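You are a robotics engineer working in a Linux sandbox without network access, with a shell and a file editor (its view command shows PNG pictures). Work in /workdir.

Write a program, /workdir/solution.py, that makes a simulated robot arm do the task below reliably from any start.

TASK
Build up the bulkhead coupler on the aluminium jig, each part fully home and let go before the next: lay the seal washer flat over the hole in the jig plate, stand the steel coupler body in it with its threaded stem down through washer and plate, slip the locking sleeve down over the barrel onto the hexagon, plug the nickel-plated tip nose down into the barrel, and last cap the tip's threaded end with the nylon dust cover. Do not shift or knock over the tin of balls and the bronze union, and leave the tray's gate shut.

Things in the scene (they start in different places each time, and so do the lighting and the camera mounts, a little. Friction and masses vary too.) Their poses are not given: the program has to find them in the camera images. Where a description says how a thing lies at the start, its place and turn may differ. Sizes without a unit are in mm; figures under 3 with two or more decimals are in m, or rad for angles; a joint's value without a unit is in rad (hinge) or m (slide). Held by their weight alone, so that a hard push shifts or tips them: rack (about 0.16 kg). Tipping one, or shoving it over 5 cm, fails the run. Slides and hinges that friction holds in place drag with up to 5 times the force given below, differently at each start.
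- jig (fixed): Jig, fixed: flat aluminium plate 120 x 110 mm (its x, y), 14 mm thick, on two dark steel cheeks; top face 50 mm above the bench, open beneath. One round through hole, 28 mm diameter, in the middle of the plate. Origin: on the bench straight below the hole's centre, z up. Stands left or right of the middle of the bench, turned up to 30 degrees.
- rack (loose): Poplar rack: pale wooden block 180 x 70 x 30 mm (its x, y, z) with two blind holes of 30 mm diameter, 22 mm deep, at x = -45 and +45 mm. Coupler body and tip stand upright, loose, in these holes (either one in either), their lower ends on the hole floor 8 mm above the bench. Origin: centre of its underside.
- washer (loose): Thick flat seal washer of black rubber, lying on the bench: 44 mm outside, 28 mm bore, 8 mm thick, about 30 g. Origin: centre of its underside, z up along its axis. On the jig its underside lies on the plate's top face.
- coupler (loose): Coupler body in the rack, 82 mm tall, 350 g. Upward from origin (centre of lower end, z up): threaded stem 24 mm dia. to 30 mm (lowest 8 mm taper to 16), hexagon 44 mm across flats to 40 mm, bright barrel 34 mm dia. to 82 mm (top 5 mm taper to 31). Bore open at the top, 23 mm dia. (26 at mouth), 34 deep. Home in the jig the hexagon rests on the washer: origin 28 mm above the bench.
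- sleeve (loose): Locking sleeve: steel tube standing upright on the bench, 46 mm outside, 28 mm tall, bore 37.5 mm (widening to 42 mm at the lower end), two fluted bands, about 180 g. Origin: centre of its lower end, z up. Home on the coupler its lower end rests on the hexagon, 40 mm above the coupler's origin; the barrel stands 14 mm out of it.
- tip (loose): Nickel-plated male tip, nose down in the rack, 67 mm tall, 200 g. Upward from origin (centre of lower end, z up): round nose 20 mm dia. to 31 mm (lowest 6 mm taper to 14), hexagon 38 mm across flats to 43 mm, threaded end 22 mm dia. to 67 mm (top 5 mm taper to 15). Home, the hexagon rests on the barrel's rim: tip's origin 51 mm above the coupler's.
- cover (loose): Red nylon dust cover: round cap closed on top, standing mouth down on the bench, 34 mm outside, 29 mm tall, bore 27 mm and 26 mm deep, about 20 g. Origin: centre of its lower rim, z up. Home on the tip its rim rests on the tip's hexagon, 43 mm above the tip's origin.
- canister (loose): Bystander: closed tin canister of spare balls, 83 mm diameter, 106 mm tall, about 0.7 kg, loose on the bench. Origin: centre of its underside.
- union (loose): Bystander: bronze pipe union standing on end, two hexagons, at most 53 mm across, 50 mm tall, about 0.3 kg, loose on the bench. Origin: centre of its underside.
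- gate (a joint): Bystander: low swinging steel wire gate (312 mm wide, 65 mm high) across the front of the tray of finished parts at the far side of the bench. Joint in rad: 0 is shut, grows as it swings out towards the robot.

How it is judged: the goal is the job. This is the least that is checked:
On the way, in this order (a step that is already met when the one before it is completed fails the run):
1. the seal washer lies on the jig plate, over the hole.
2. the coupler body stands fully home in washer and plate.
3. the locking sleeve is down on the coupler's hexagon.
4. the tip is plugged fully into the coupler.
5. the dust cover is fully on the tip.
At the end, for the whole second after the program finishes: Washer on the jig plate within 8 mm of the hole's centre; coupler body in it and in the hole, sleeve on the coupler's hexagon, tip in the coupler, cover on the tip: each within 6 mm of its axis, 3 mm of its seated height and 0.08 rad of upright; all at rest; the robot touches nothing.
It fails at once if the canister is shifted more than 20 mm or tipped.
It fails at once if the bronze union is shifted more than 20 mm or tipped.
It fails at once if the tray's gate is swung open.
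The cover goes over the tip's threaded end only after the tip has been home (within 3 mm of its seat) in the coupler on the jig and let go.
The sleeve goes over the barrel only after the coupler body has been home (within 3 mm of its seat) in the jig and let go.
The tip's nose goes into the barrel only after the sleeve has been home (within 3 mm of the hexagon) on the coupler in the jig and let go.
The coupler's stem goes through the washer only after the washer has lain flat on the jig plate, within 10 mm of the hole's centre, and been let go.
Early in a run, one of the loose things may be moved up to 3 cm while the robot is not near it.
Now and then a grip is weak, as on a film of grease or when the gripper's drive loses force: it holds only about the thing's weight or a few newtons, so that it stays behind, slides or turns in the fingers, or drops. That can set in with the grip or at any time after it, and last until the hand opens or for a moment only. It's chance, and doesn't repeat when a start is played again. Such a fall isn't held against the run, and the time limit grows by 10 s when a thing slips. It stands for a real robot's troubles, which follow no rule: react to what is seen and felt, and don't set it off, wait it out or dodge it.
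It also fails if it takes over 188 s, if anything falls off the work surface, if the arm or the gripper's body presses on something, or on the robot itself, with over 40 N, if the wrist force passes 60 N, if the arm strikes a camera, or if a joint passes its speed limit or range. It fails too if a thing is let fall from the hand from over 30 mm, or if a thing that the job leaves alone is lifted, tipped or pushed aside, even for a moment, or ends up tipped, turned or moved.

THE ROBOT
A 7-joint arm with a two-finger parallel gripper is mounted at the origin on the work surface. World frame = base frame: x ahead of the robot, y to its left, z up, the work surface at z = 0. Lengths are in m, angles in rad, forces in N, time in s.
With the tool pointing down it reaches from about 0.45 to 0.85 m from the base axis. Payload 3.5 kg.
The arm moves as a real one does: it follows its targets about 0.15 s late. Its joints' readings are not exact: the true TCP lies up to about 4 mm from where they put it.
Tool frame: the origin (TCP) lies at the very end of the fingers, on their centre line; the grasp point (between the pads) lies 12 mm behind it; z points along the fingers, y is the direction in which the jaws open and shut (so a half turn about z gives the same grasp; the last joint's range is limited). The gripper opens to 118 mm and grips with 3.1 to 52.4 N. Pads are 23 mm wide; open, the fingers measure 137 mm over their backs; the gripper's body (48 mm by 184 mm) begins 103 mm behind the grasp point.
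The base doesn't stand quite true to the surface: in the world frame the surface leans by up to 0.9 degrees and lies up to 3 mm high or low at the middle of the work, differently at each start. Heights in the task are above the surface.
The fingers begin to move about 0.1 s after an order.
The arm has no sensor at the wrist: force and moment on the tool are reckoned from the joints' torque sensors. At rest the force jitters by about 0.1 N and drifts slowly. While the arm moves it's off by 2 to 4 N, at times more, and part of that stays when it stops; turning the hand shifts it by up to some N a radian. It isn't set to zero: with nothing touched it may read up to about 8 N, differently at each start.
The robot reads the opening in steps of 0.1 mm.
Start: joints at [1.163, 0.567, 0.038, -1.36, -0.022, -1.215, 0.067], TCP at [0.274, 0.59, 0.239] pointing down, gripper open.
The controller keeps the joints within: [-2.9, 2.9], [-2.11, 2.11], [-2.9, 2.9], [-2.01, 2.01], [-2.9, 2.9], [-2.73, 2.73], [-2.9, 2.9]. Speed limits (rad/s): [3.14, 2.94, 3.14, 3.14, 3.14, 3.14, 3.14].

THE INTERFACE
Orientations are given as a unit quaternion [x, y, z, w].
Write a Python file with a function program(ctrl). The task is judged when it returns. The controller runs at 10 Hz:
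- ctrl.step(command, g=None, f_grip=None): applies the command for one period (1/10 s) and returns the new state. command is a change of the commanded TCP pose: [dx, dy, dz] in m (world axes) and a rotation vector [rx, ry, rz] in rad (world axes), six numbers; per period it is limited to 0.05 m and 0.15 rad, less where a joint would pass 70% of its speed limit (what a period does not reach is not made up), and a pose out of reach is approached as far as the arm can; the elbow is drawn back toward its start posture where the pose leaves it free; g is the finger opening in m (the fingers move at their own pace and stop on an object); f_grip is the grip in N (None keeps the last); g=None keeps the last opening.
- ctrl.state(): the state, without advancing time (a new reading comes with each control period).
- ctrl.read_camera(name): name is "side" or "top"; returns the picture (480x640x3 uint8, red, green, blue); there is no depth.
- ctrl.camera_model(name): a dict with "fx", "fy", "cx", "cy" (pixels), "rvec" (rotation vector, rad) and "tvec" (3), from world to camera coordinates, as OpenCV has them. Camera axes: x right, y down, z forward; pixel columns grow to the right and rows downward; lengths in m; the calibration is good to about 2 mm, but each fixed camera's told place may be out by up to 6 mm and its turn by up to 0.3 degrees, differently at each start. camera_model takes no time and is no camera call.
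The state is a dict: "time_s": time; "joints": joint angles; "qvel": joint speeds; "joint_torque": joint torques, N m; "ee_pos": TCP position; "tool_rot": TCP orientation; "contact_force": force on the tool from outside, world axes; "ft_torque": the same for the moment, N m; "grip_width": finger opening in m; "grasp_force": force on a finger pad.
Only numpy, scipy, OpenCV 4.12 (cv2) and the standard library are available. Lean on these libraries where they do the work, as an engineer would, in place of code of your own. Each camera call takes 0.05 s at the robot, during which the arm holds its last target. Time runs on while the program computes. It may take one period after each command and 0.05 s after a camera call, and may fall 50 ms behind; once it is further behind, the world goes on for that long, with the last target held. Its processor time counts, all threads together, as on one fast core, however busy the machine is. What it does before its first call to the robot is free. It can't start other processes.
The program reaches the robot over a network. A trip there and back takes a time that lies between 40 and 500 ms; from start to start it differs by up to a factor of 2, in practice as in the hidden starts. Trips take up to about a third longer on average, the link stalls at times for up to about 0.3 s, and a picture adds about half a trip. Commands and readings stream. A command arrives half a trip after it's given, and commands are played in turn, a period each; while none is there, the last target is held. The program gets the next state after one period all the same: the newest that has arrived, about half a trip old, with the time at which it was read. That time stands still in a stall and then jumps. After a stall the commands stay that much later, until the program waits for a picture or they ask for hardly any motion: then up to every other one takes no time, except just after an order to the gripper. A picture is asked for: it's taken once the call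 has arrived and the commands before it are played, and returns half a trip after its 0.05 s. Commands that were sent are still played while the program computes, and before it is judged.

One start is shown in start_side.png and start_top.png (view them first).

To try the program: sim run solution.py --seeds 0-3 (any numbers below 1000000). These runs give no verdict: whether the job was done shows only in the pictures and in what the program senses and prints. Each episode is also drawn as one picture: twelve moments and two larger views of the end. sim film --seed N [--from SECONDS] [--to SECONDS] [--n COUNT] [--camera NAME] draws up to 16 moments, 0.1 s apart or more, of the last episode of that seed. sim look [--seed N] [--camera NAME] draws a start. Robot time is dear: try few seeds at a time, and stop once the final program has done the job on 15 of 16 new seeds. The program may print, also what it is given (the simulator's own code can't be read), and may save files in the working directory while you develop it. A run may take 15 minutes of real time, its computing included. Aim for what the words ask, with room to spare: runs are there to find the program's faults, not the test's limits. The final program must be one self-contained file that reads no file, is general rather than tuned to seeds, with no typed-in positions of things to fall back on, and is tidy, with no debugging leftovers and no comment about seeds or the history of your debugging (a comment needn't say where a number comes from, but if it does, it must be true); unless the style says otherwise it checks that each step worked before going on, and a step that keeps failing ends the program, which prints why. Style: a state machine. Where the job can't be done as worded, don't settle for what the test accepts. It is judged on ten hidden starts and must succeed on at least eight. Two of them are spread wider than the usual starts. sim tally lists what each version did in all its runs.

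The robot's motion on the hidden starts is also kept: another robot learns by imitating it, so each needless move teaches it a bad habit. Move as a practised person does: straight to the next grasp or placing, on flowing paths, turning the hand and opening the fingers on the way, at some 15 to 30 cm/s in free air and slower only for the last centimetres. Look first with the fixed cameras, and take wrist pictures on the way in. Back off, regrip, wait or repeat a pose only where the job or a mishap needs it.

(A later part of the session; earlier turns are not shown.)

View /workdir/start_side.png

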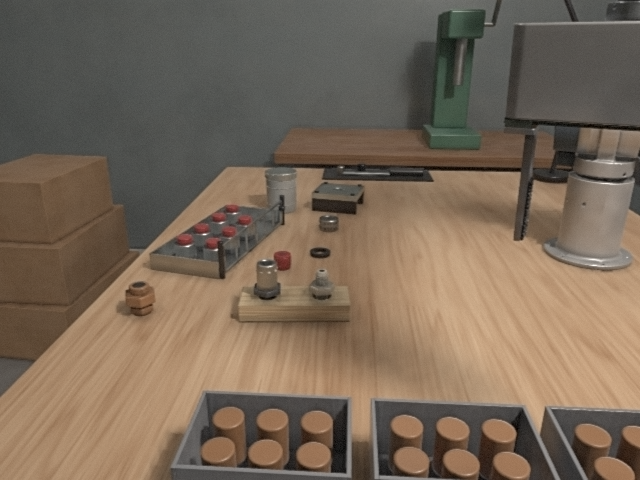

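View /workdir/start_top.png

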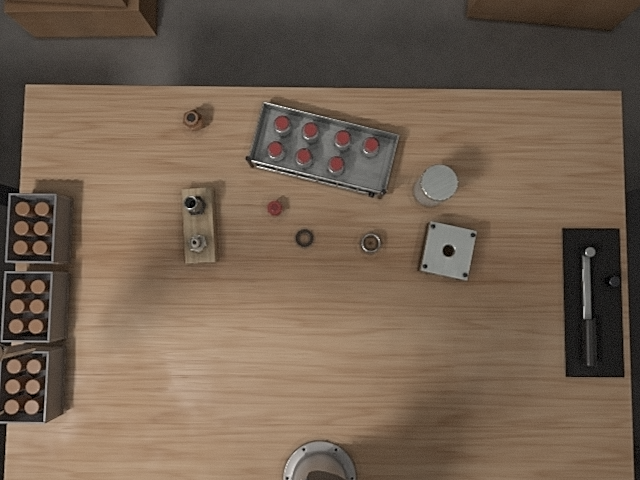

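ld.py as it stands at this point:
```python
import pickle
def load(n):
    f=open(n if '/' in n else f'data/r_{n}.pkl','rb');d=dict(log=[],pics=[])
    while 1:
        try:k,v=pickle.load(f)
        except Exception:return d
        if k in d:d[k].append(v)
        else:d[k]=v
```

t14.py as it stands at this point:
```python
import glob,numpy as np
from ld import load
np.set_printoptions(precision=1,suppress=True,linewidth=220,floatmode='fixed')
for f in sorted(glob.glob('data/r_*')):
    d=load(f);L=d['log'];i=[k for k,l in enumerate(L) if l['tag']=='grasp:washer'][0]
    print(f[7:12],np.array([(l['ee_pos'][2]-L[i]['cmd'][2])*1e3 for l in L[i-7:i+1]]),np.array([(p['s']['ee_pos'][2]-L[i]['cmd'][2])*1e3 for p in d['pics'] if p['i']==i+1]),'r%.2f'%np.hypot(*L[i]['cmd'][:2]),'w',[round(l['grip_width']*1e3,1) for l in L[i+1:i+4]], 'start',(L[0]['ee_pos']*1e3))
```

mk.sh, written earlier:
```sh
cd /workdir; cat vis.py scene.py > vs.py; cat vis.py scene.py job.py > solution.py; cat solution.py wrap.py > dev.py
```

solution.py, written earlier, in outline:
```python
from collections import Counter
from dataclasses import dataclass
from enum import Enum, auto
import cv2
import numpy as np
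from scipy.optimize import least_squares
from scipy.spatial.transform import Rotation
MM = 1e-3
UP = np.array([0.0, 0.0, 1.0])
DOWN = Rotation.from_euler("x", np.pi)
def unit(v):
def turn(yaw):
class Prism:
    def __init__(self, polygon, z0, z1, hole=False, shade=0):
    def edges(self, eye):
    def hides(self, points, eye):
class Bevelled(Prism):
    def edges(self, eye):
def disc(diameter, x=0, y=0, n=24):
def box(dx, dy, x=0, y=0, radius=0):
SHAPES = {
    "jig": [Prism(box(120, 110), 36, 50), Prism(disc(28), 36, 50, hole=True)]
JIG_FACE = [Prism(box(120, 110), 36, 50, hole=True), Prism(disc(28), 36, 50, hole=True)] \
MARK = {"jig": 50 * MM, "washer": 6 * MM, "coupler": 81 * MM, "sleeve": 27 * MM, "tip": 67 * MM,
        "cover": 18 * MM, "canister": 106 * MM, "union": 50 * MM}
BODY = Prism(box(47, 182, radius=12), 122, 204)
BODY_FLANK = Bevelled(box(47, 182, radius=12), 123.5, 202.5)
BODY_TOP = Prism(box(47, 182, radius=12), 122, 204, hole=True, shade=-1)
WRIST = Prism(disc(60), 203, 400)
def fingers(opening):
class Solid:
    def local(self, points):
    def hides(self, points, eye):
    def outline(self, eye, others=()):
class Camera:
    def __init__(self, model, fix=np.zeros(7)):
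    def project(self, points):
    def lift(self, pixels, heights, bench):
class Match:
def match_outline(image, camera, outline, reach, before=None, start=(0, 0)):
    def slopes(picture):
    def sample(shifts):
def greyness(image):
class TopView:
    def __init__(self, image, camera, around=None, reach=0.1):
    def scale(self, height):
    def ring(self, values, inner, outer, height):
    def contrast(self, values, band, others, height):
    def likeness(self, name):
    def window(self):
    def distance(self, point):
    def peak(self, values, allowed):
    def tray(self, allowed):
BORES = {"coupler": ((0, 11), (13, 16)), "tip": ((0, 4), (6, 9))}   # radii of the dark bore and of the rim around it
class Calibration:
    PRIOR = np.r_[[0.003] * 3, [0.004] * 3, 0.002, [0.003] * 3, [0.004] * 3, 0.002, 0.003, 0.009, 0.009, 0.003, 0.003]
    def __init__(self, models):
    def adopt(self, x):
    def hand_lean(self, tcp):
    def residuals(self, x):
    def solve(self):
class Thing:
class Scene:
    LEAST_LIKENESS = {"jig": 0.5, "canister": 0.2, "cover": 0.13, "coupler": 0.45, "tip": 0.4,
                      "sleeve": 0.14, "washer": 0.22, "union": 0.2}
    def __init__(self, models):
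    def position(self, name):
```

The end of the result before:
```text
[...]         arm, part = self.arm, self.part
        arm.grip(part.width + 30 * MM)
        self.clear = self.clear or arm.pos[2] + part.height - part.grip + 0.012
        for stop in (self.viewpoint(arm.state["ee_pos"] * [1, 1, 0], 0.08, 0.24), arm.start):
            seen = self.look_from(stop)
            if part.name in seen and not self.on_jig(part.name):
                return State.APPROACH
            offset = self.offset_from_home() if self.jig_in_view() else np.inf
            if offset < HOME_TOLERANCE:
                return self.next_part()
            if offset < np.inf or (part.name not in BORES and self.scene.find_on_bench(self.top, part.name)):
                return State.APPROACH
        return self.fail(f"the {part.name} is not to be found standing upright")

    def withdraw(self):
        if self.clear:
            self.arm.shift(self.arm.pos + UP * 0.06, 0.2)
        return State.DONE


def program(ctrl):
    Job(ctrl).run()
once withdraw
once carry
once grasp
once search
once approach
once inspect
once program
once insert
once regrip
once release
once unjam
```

```bash
cd /workdir && python3 - <<'P'
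s=open('vis.py').read().rstrip('\n')+'\n\n';open('vis.py','w').write(s)
s=open('scene.py').read();open('scene.py','w').write('\n'+s.lstrip('\n'))
P
sh mk.sh; sed -n 304,312p solution.py; cat > t14.py <<'P'
import sys,glob,numpy as np
from solution import *
from ld import load
rng=np.random.default_rng(0);bad=0;n=0;mins={}
for f in sorted(glob.glob('data/r_*.pkl')):
    d=load(f);P=d['pics']
    if len(P)<2:continue
    S=Scene(d['m']);S.survey(P[0]['im'],P[1]['im']);ref={k:t.pixel for k,t in S.things.items()}
    for k,t in S.things.items():mins[k]=min(mins.get(k,9),t.likeness)
    for g in(0.55,0.75,1.2,1.4):
        tint=1+rng.uniform(-.07,.07,3)
        a,b=[np.clip(p['im']*g*tint+rng.normal(0,2,p['im'].shape),0,255).astype(np.uint8) for p in P[:2]]
        T=Scene(d['m']);m=T.survey(a,b);n+=1
        e={k:round(float(np.linalg.norm(t.pixel-ref[k])),1) for k,t in T.things.items() if np.linalg.norm(t.pixel-ref[k])>1}
        if m or e:bad+=1;print(f,g,round(P[0]['im'][120:400,100:540].mean()),m,e)
print(bad,n,{k:round(v,2) for k,v in mins.items()})
P
python3 t14.py
```

```text
        _, labels = cv2.connectedComponents(mask)
        counts = np.bincount(labels[caps > 0], minlength=2)
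        return labels == 1 + counts[1:].argmax()


# ---------------------------------------------------------------- scene

BORES = {"coupler": ((0, 11), (13, 16)), "tip": ((0, 4), (6, 9))}   # radii of the dark bore and of the rim around it

data/r_19712.pkl 1.4 117 None {'union': 1.3}
data/r_24542.pkl 0.75 115 None {'union': 2.7}
data/r_47880.pkl 1.4 114 None {'canister': 1.4}
data/r_57668.pkl 0.55 112 None {'union': 3.5}
data/r_57668.pkl 0.75 112 None {'union': 4.9}
data/r_57668.pkl 1.2 112 None {'union': 3.5}
data/r_57852.pkl 0.55 120 None {'union': 2.8}
data/r_84768.pkl 0.55 113 None {'union': 2.7}
data/r_84768.pkl 1.2 113 None {'union': 2.8}
data/r_84768.pkl 1.4 113 None {'union': 2.9}
data/r_85548.pkl 1.2 112 None {'canister': 1.2}
data/r_86384.pkl 0.55 111 None {'union': 1.7}
data/r_86384.pkl 0.75 111 None {'union': 1.1}
13 88 {'jig': 0.79, 'canister': 0.47, 'cover': 0.22, 'coupler': 0.7, 'tip': 0.63, 'sleeve': 0.3, 'washer': 0.44, 'union': 0.44}
```

```bash
cd /workdir && md5sum solution.py && sim run solution.py --seeds 22-29 2>&1 | tee fin1.txt | grep -v "printed:" | sed 's/(forces smoothed.*limit)//'
```

```text
9ae1051cc43a6267a49475ab38a2a164  solution.py
seed 22: ran (57.85 s, 0.36 s of it while the program computed)
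  peaks : {'wrist_N': 14.76, 'joint_speed': 0.41}
    14.7 s: washer is not over the hole
    Assembly finished.
seed 23: ran (43.88 s, 0.24 s of it while the program computed)
  peaks : {'wrist_N': 14.15, 'joint_speed': 0.36}
    Assembly finished.
seed 24: ran (46.38 s, 0.41 s of it while the program computed)
  peaks : {'wrist_N': 14.48, 'joint_speed': 0.47}
    34.7 s: tip was not felt to be home
    Assembly finished.
seed 25: ran (42.03 s, 0.3 s of it while the program computed)
  peaks : {'wrist_N': 13.62, 'joint_speed': 0.27}
    Assembly finished.
seed 26: ran (42.9 s, 0.21 s of it while the program computed)
  peaks : {'wrist_N': 15.97, 'joint_speed': 0.38}
    Assembly finished.
seed 27: ran (45.74 s, 0.31 s of it while the program computed)
  peaks : {'wrist_N': 15.87, 'joint_speed': 0.28}
    28.3 s: tip slipped from the fingers
    Assembly finished.
seed 28: ran (41.57 s, 0.42 s of it while the program computed)
  peaks : {'wrist_N': 15.73, 'joint_speed': 0.27}
    Assembly finished.
seed 29: ran (41.07 s, 0.31 s of it while the program computed)
  peaks : {'wrist_N': 15.87, 'joint_speed': 0.27}
    Assembly finished.
seed 22 drawn, picture: /workdir/pics/film_53_22.png
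seed 23 drawn, picture: /workdir/pics/film_53_23.png
seed 24 drawn, picture: /workdir/pics/film_53_24.png
seed 25 drawn, picture: /workdir/pics/film_53_25.png
seed 26 drawn, picture: /workdir/pics/film_53_26.png
seed 27 drawn, picture: /workdir/pics/film_53_27.png
seed 28 drawn, picture: /workdir/pics/film_53_28.png
seed 29 drawn, picture: /workdir/pics/film_53_29.png
8 run
```

```bash
cd /workdir && cat > fe.py <<'P'
import sys,cv2,numpy as np
# montage of the two end views of each film
T=[]
for f in sys.argv[1:]:
    im=cv2.imread(f)[-450:];top,side=im[:,:600],im[:,600:]
    t=np.hstack([top[90:360,100:500],side[130:400,130:480]]);t=np.ascontiguousarray(t);cv2.putText(t,f[-6:-4],(4,20),0,.7,(0,255,255),2);T.append(t)
while len(T)%2:T.append(T[0]*0)
cv2.imwrite('z.png',cv2.resize(np.vstack([np.hstack(T[i:i+2]) for i in range(0,len(T),2)]),None,fx=1.3,fy=1.3,interpolation=cv2.INTER_CUBIC))
P
python3 fe.py pics/film_53_2[2-9].png; sim tally | tail -3; cat strip.py; sim film --seed 22 --from 4 --to 15 --n 16 --camera top
```

View /workdir/z.png

```text
version 10, fb.py: 1 runs, on seeds 21; peak wrist force 19 N, highest fall 91 mm, largest shift of a thing to be left alone 0 mm
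version 11, fb.py: 1 runs, on seeds 21; peak wrist force 16 N, highest fall 2 mm, largest shift of a thing to be left alone 0 mm
version 12, solution.py as it stands: 8 runs, on seeds 22-29; peak wrist force 16 N, highest fall 1 mm, largest shift of a thing to be left alone 1 mm
import sys,subprocess,cv2,numpy as np
seed,cam=sys.argv[1:3];t0,t1,n=map(float,sys.argv[3:6]);x0,y0,x1,y1=map(int,sys.argv[6:10])
ts=np.linspace(t0,t1,int(n));out=[]
for i in range(0,len(ts),4):
    f=subprocess.run(f'sim film --seed {seed} --from {ts[i]} --to {ts[i+3]} --n 4 --camera {cam}',shell=True,capture_output=True,text=True).stdout.split()[-1]
    im=cv2.imread(f);r=[]
    for k in range(4):
        z=cv2.resize(im[k//2*450:k//2*450+450,k%2*600:k%2*600+600],(640,480))[y0:y1,x0:x1];z=cv2.resize(z,(400,int(400*(y1-y0)/(x1-x0))),interpolation=cv2.INTER_CUBIC)
        cv2.putText(z,'%.1f'%ts[i+k],(2,14),0,.5,(0,255,255));r.append(z)
    out.append(np.hstack(r))
cv2.imwrite(sys.argv[10] if len(sys.argv)>10 else 'z.png',np.vstack(out))
picture: /workdir/pics/part_8_22.png
```

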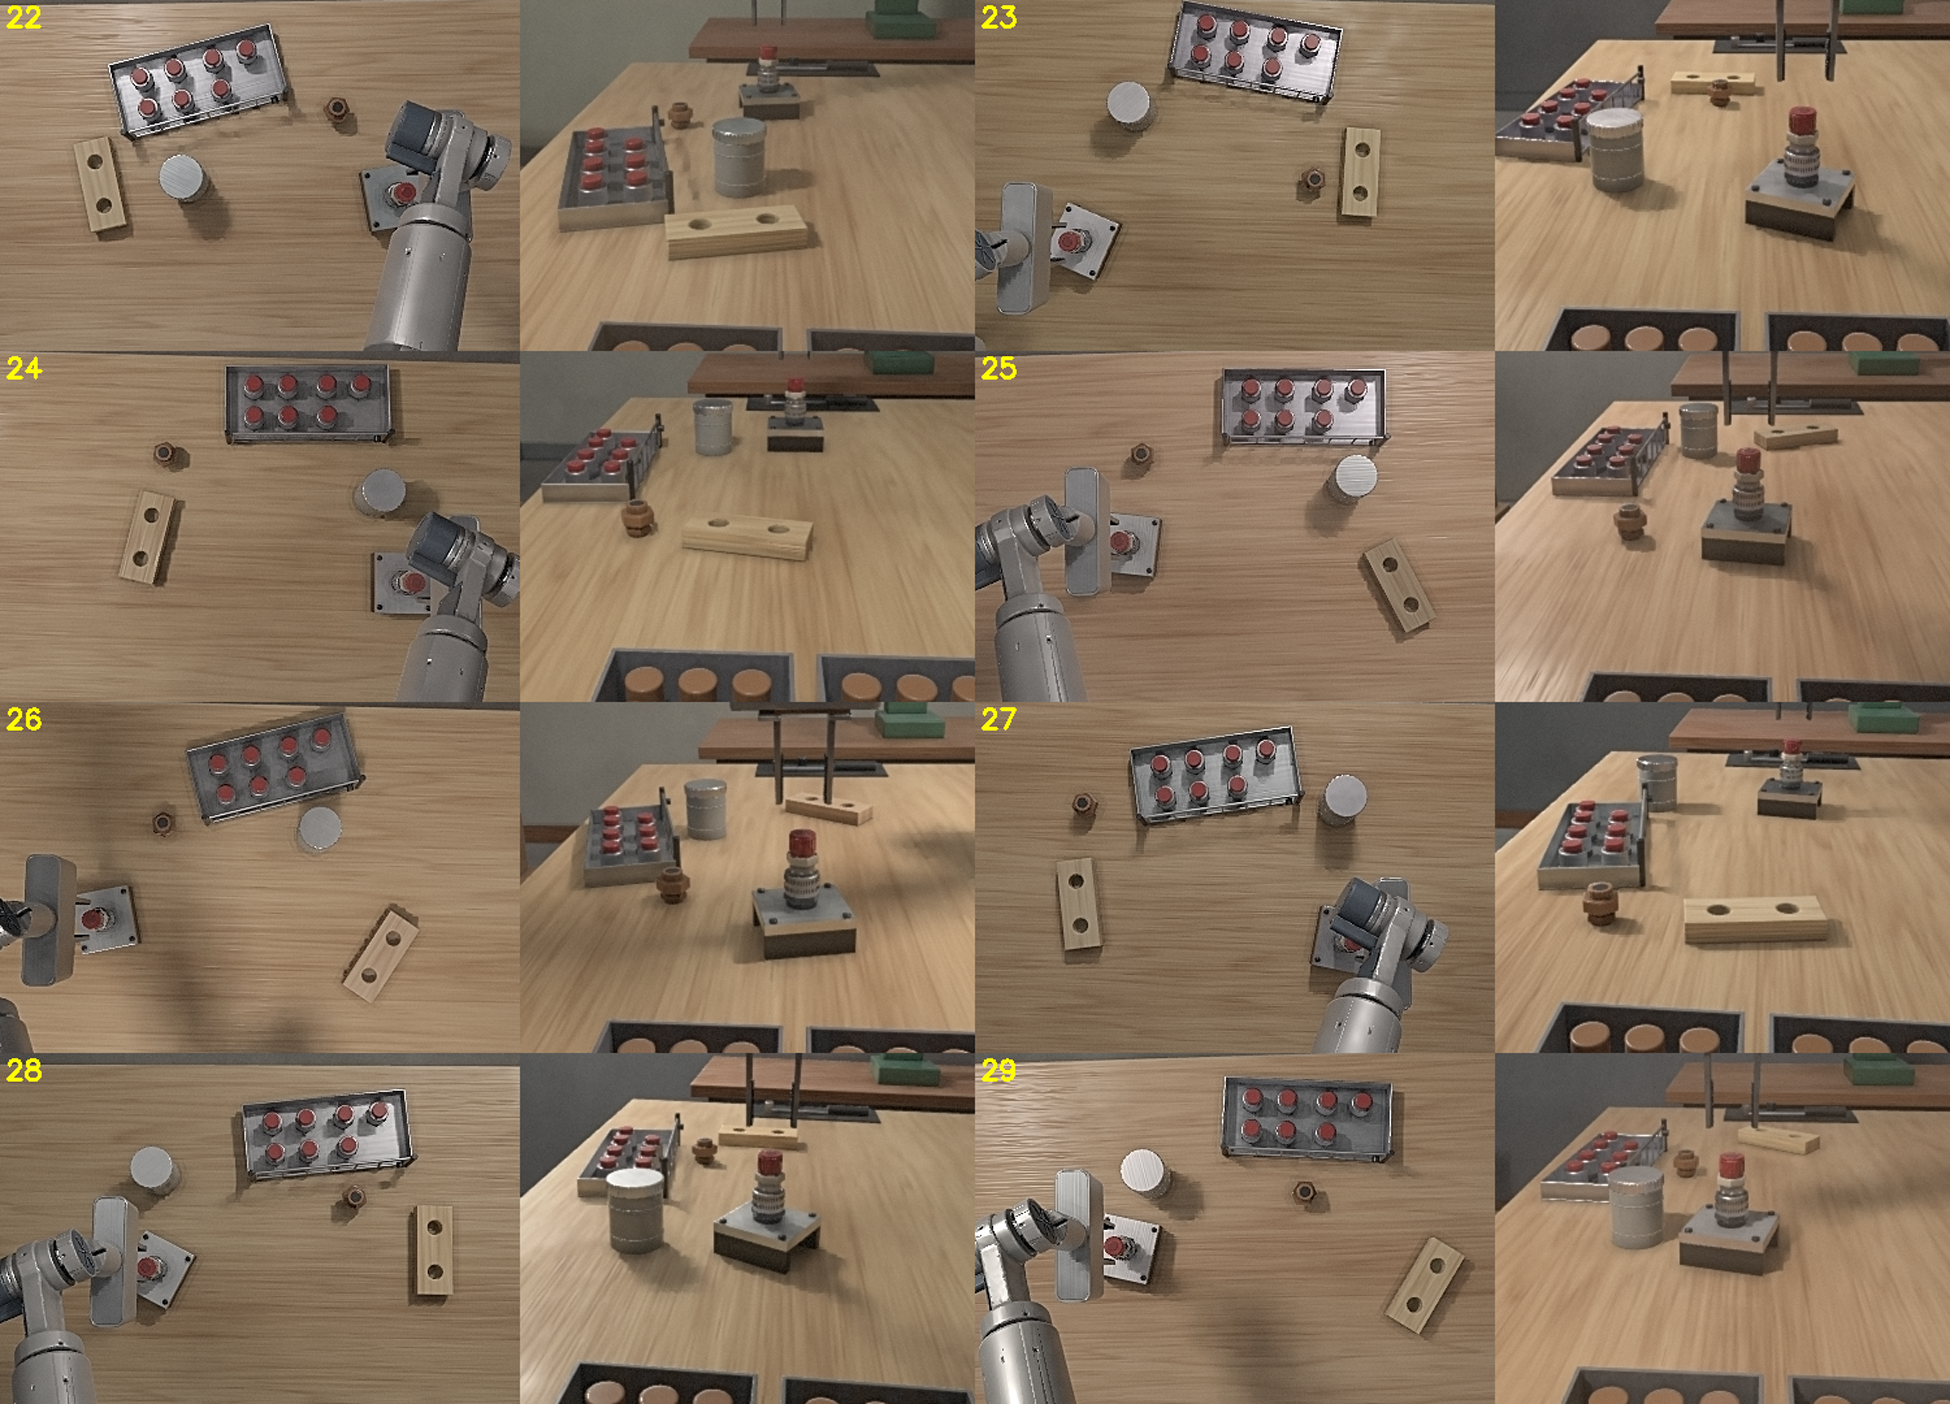

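```bash
cd /workdir && python3 strip.py 22 top 8.5 14.5 12 430 190 550 280 z.png; python3 strip.py 24 side 32.5 36 8 310 110 430 230 z2.png
```

View /workdir/z.png

View /workdir/z2.png

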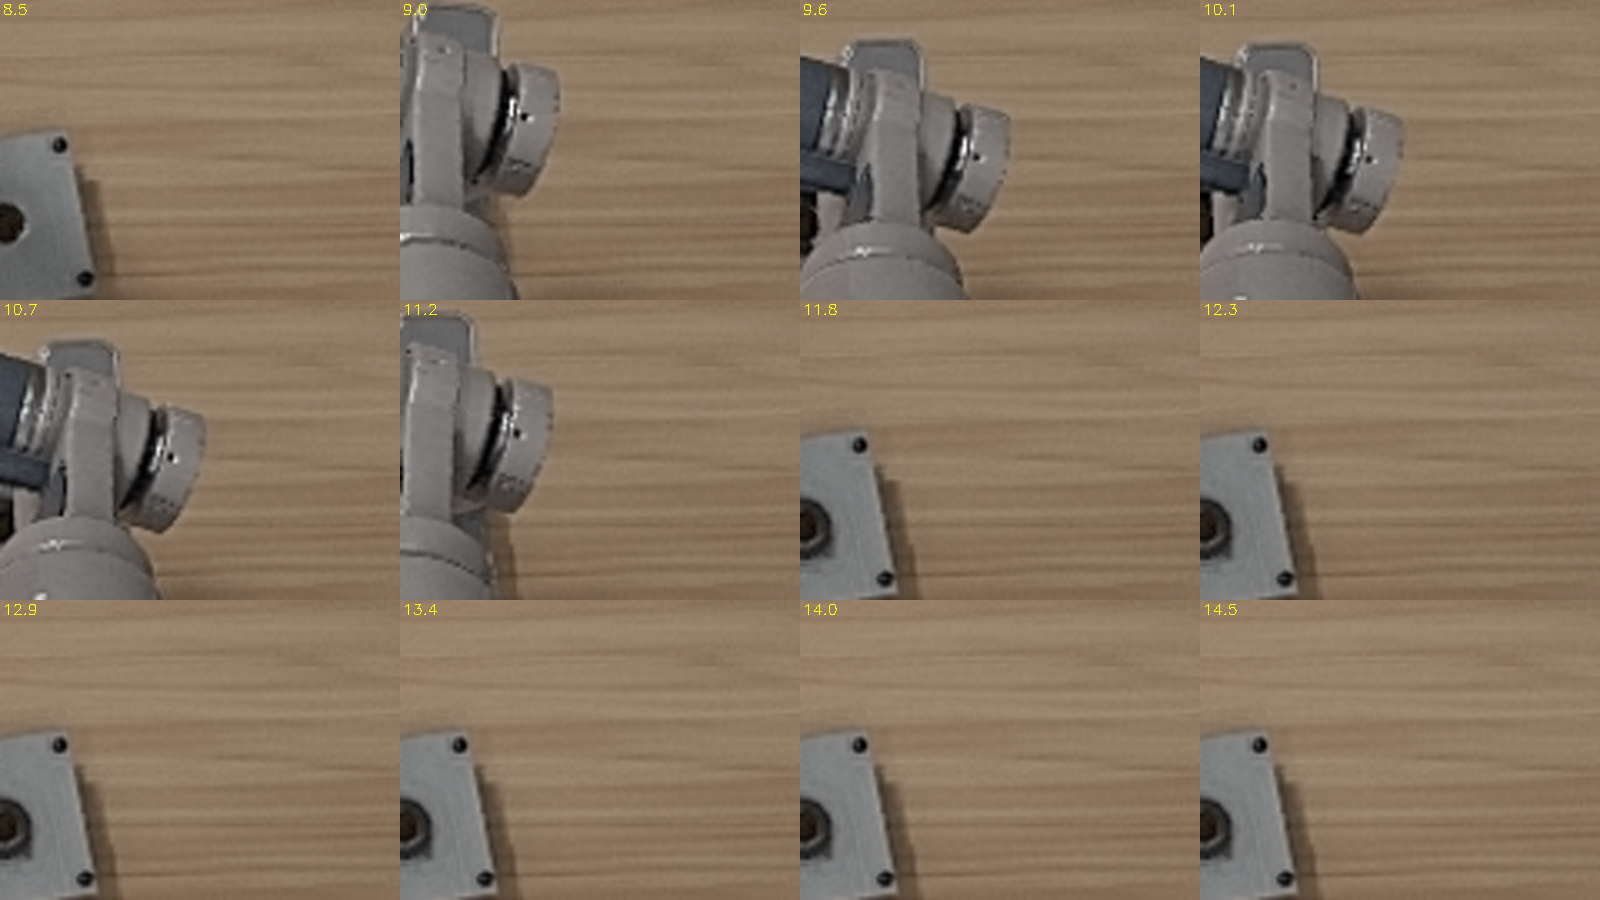

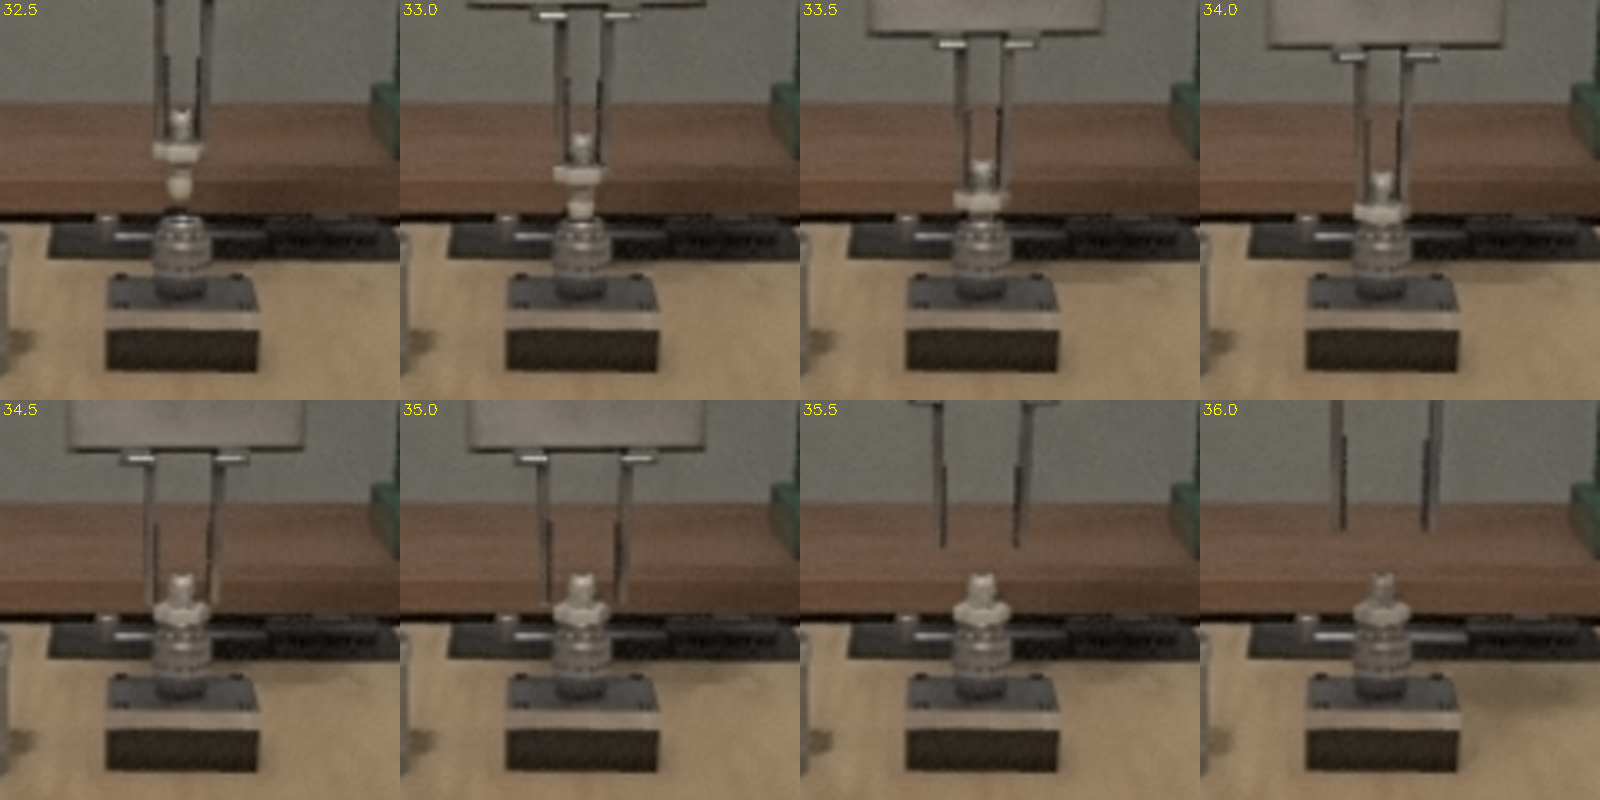

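```bash
cd /workdir && sim run solution.py --seeds 30-37 2>&1 | tee fin2.txt | grep -v "printed:\|drawn" | sed 's/(forces smoothed.*limit)//'; python3 fe.py $(grep -oP 'picture: \K.*' fin2.txt); sim tally | tail -1
```

View /workdir/z.png

```text
seed 30: ran (45.4 s, 0.23 s of it while the program computed)
  peaks : {'wrist_N': 13.66, 'joint_speed': 0.65}
    34.2 s: tip was not felt to be home
    Assembly finished.
seed 31: ran (43.61 s, 0.28 s of it while the program computed)
  peaks : {'wrist_N': 16.07, 'joint_speed': 0.5}
    Assembly finished.
seed 32: ran (44.2 s, 0.3 s of it while the program computed)
  peaks : {'wrist_N': 14.05, 'joint_speed': 0.26}
    Assembly finished.
seed 33: ran (46.55 s, 0.42 s of it while the program computed)
  peaks : {'wrist_N': 15.79, 'joint_speed': 0.55}
    Assembly finished.
seed 34: ran (45.63 s, 0.25 s of it while the program computed)
  peaks : {'wrist_N': 21.01, 'joint_speed': 0.28}
    20.3 s: sleeve slipped from the fingers
    Assembly finished.
seed 35: ran (40.11 s, 0.25 s of it while the program computed)
  peaks : {'wrist_N': 14.18, 'joint_speed': 0.37}
    Assembly finished.
seed 36: ran (46.86 s, 0.22 s of it while the program computed)
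  peaks : {'wrist_N': 16.12, 'joint_speed': 0.29}
    Assembly finished.
seed 37: ran (40.91 s, 0.23 s of it while the program computed)
  peaks : {'wrist_N': 16.83, 'joint_speed': 0.25}
    Assembly finished.
8 run
version 12, solution.py as it stands: 16 runs, on seeds 22-37; peak wrist force 21 N, highest fall 1 mm, largest shift of a thing to be left alone 1 mm
```

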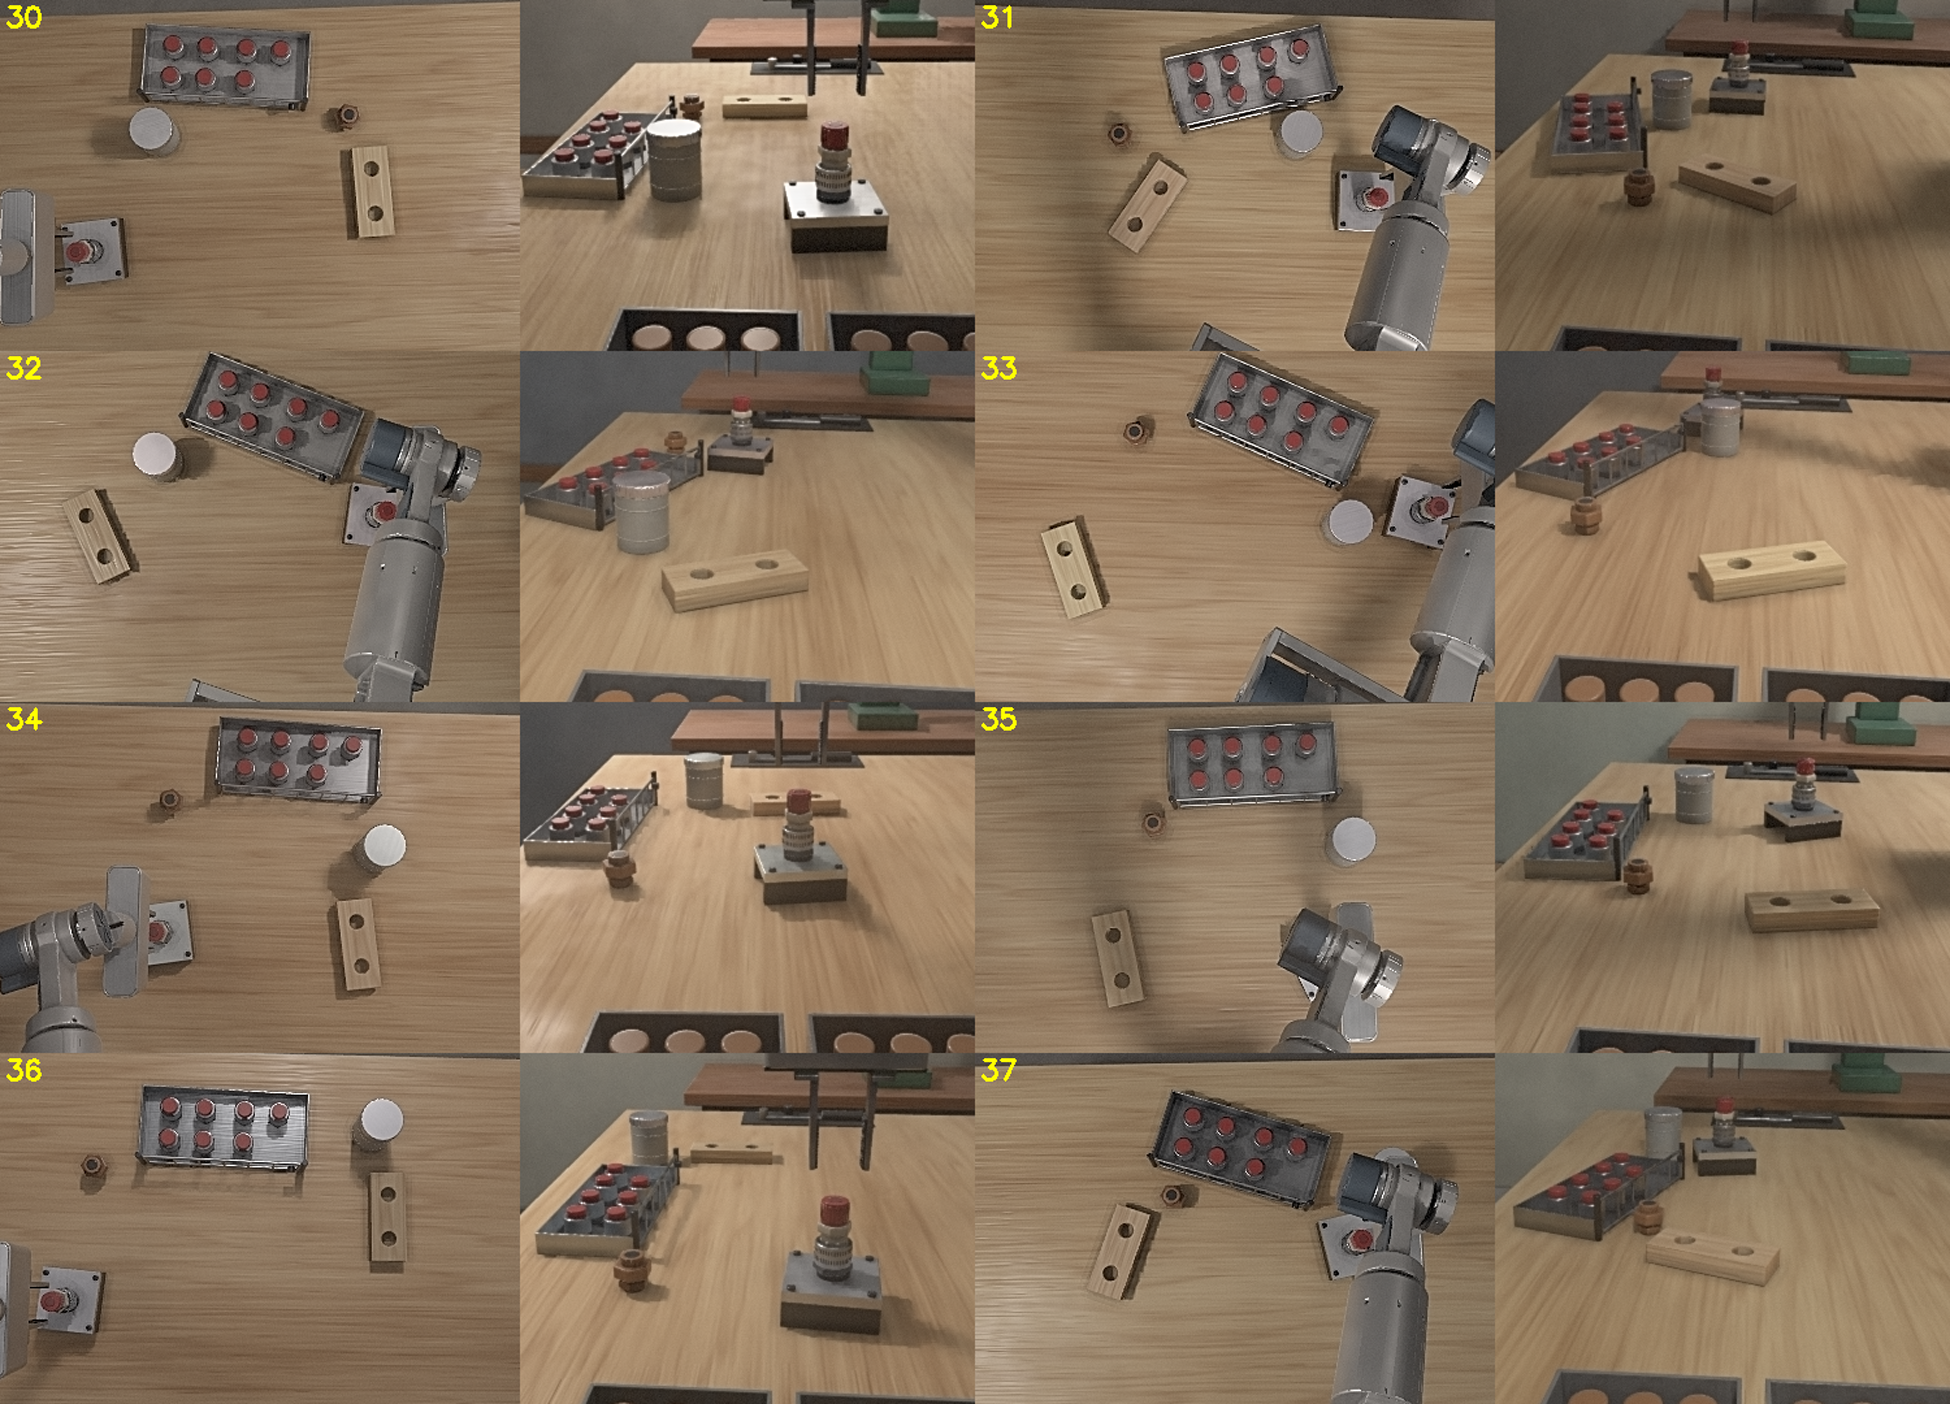

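```bash
cd /workdir && python3 - <<'P'
import cv2,numpy as np,re
fs=re.findall(r'picture: (\S+)',open('fin1.txt').read()+open('fin2.txt').read())
# cover centres read off the two montages
pts=[(768,55,0,0),(1802,120,1,0),(795,385,0,1),(1748,460,1,1),(802,842,0,2),(1792,747,1,2),(769,1162,0,3),(1731,1165,1,3),
(834,135,0,0),(1738,47,1,0),(741,405,0,1),(1713,374,1,1),(798,802,0,2),(1804,768,1,2),(834,1210,0,3),(1723,1104,1,3)]
T=[]
for f,(x,y,c,r) in zip(fs,pts):
    side=cv2.imread(f)[-450:,600:];u=int(x/1.3-750*c-400+130);v=int(y/1.3-270*r+130);h=26 if v<205 else 40
    t=cv2.resize(side[v-h//2:v+2*h,u-int(h*.75):u+int(h*.75)],(240,400),interpolation=cv2.INTER_CUBIC);cv2.putText(t,f[-6:-4],(4,20),0,.7,(0,255,255),2);T.append(t)
cv2.imwrite('z.png',np.vstack([np.hstack(T[:8]),np.hstack(T[8:])]))
P
md5sum solution.py; sim tally | tail -5
```

View /workdir/z.png

```text
9ae1051cc43a6267a49475ab38a2a164  solution.py
version 8, dev.py: 8 runs, on seeds 3,11-12,15-19; peak wrist force 20 N, highest fall 0 mm, largest shift of a thing to be left alone 1 mm
version 9, fa.py: 1 runs, on seeds 20; peak wrist force 46 N, highest fall 3 mm, largest shift of a thing to be left alone 0 mm
version 10, fb.py: 1 runs, on seeds 21; peak wrist force 19 N, highest fall 91 mm, largest shift of a thing to be left alone 0 mm
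version 11, fb.py: 1 runs, on seeds 21; peak wrist force 16 N, highest fall 2 mm, largest shift of a thing to be left alone 0 mm
version 12, solution.py as it stands: 16 runs, on seeds 22-37; peak wrist force 21 N, highest fall 1 mm, largest shift of a thing to be left alone 1 mm
```

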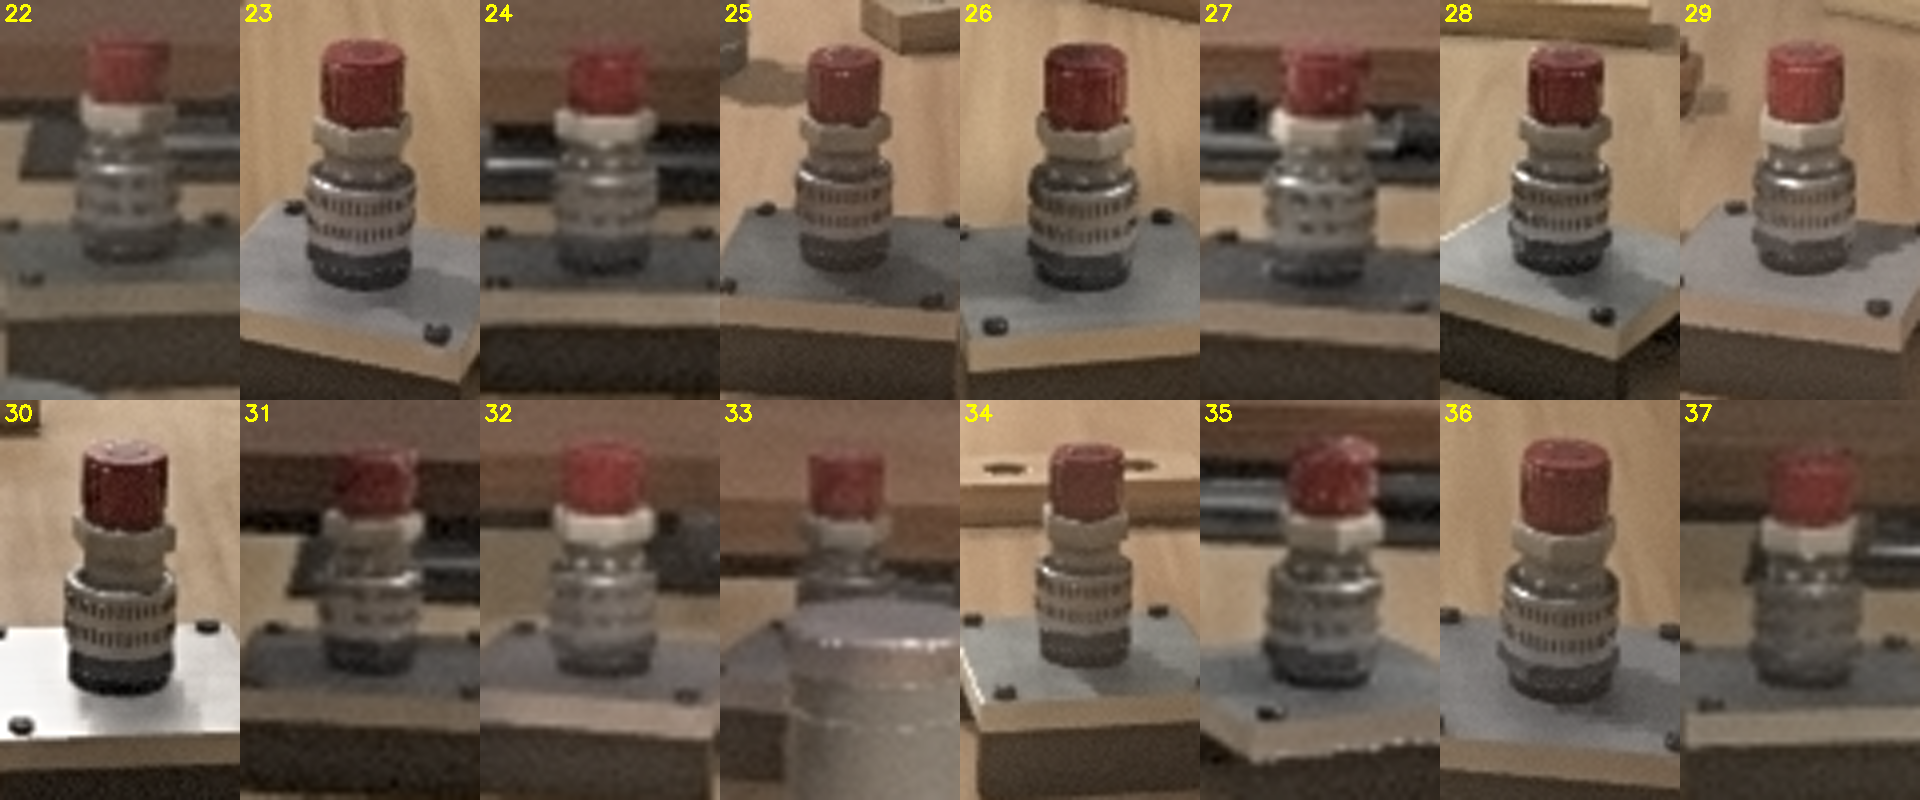

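```bash
cd /workdir && python3 strip.py 35 side 38.6 40.1 8 365 165 425 235 z.png
```

View /workdir/z.png

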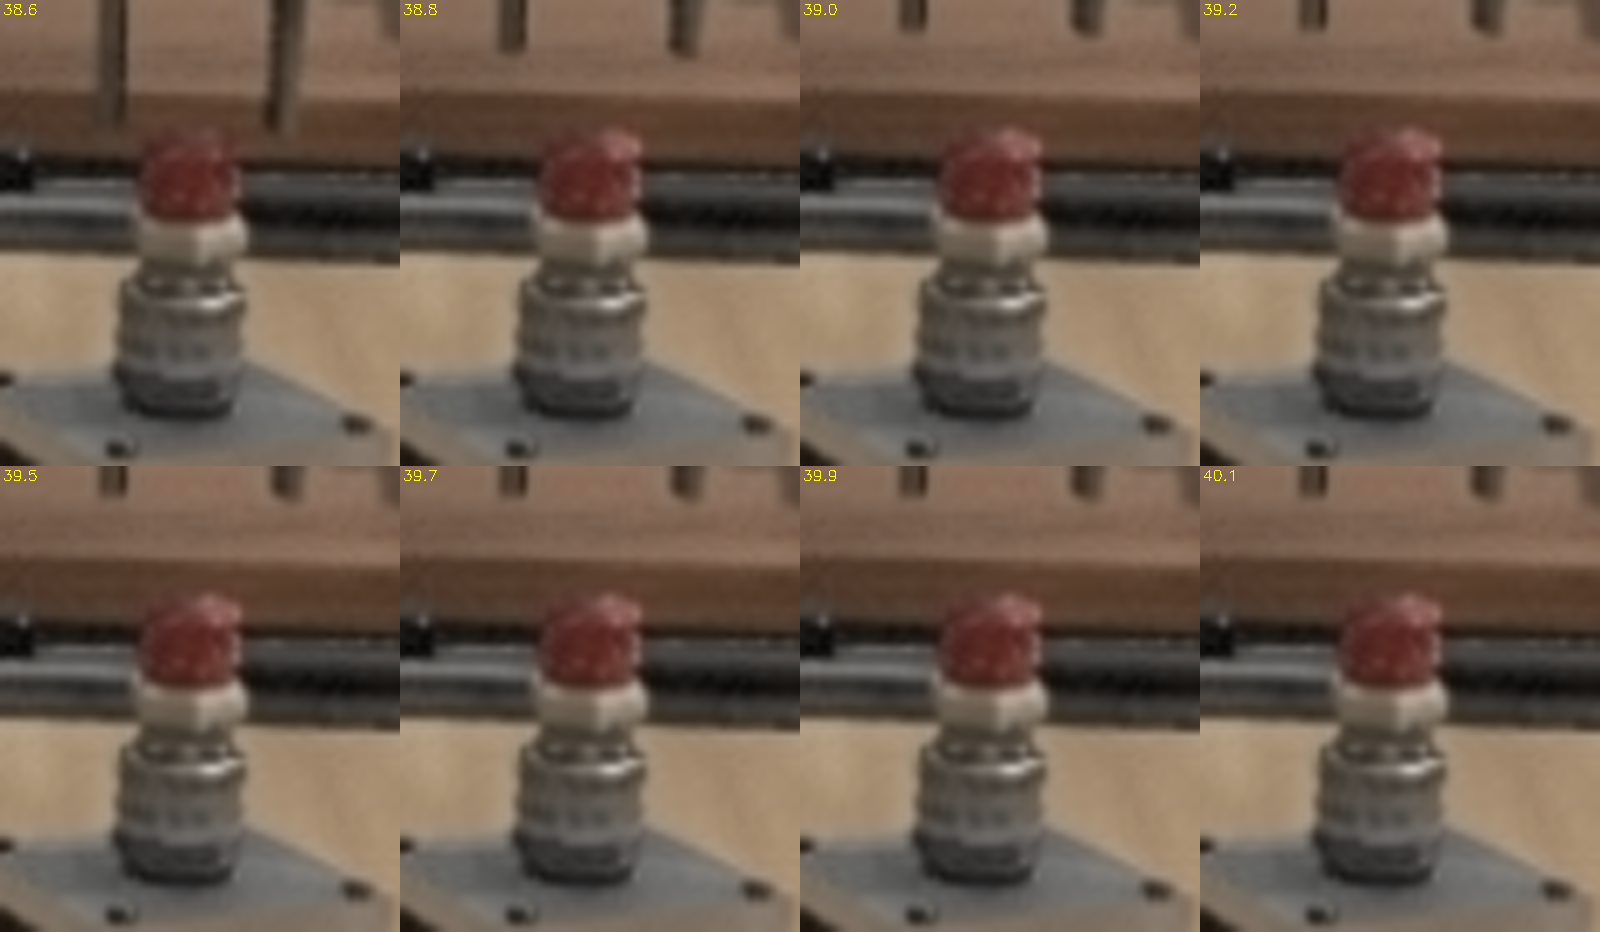

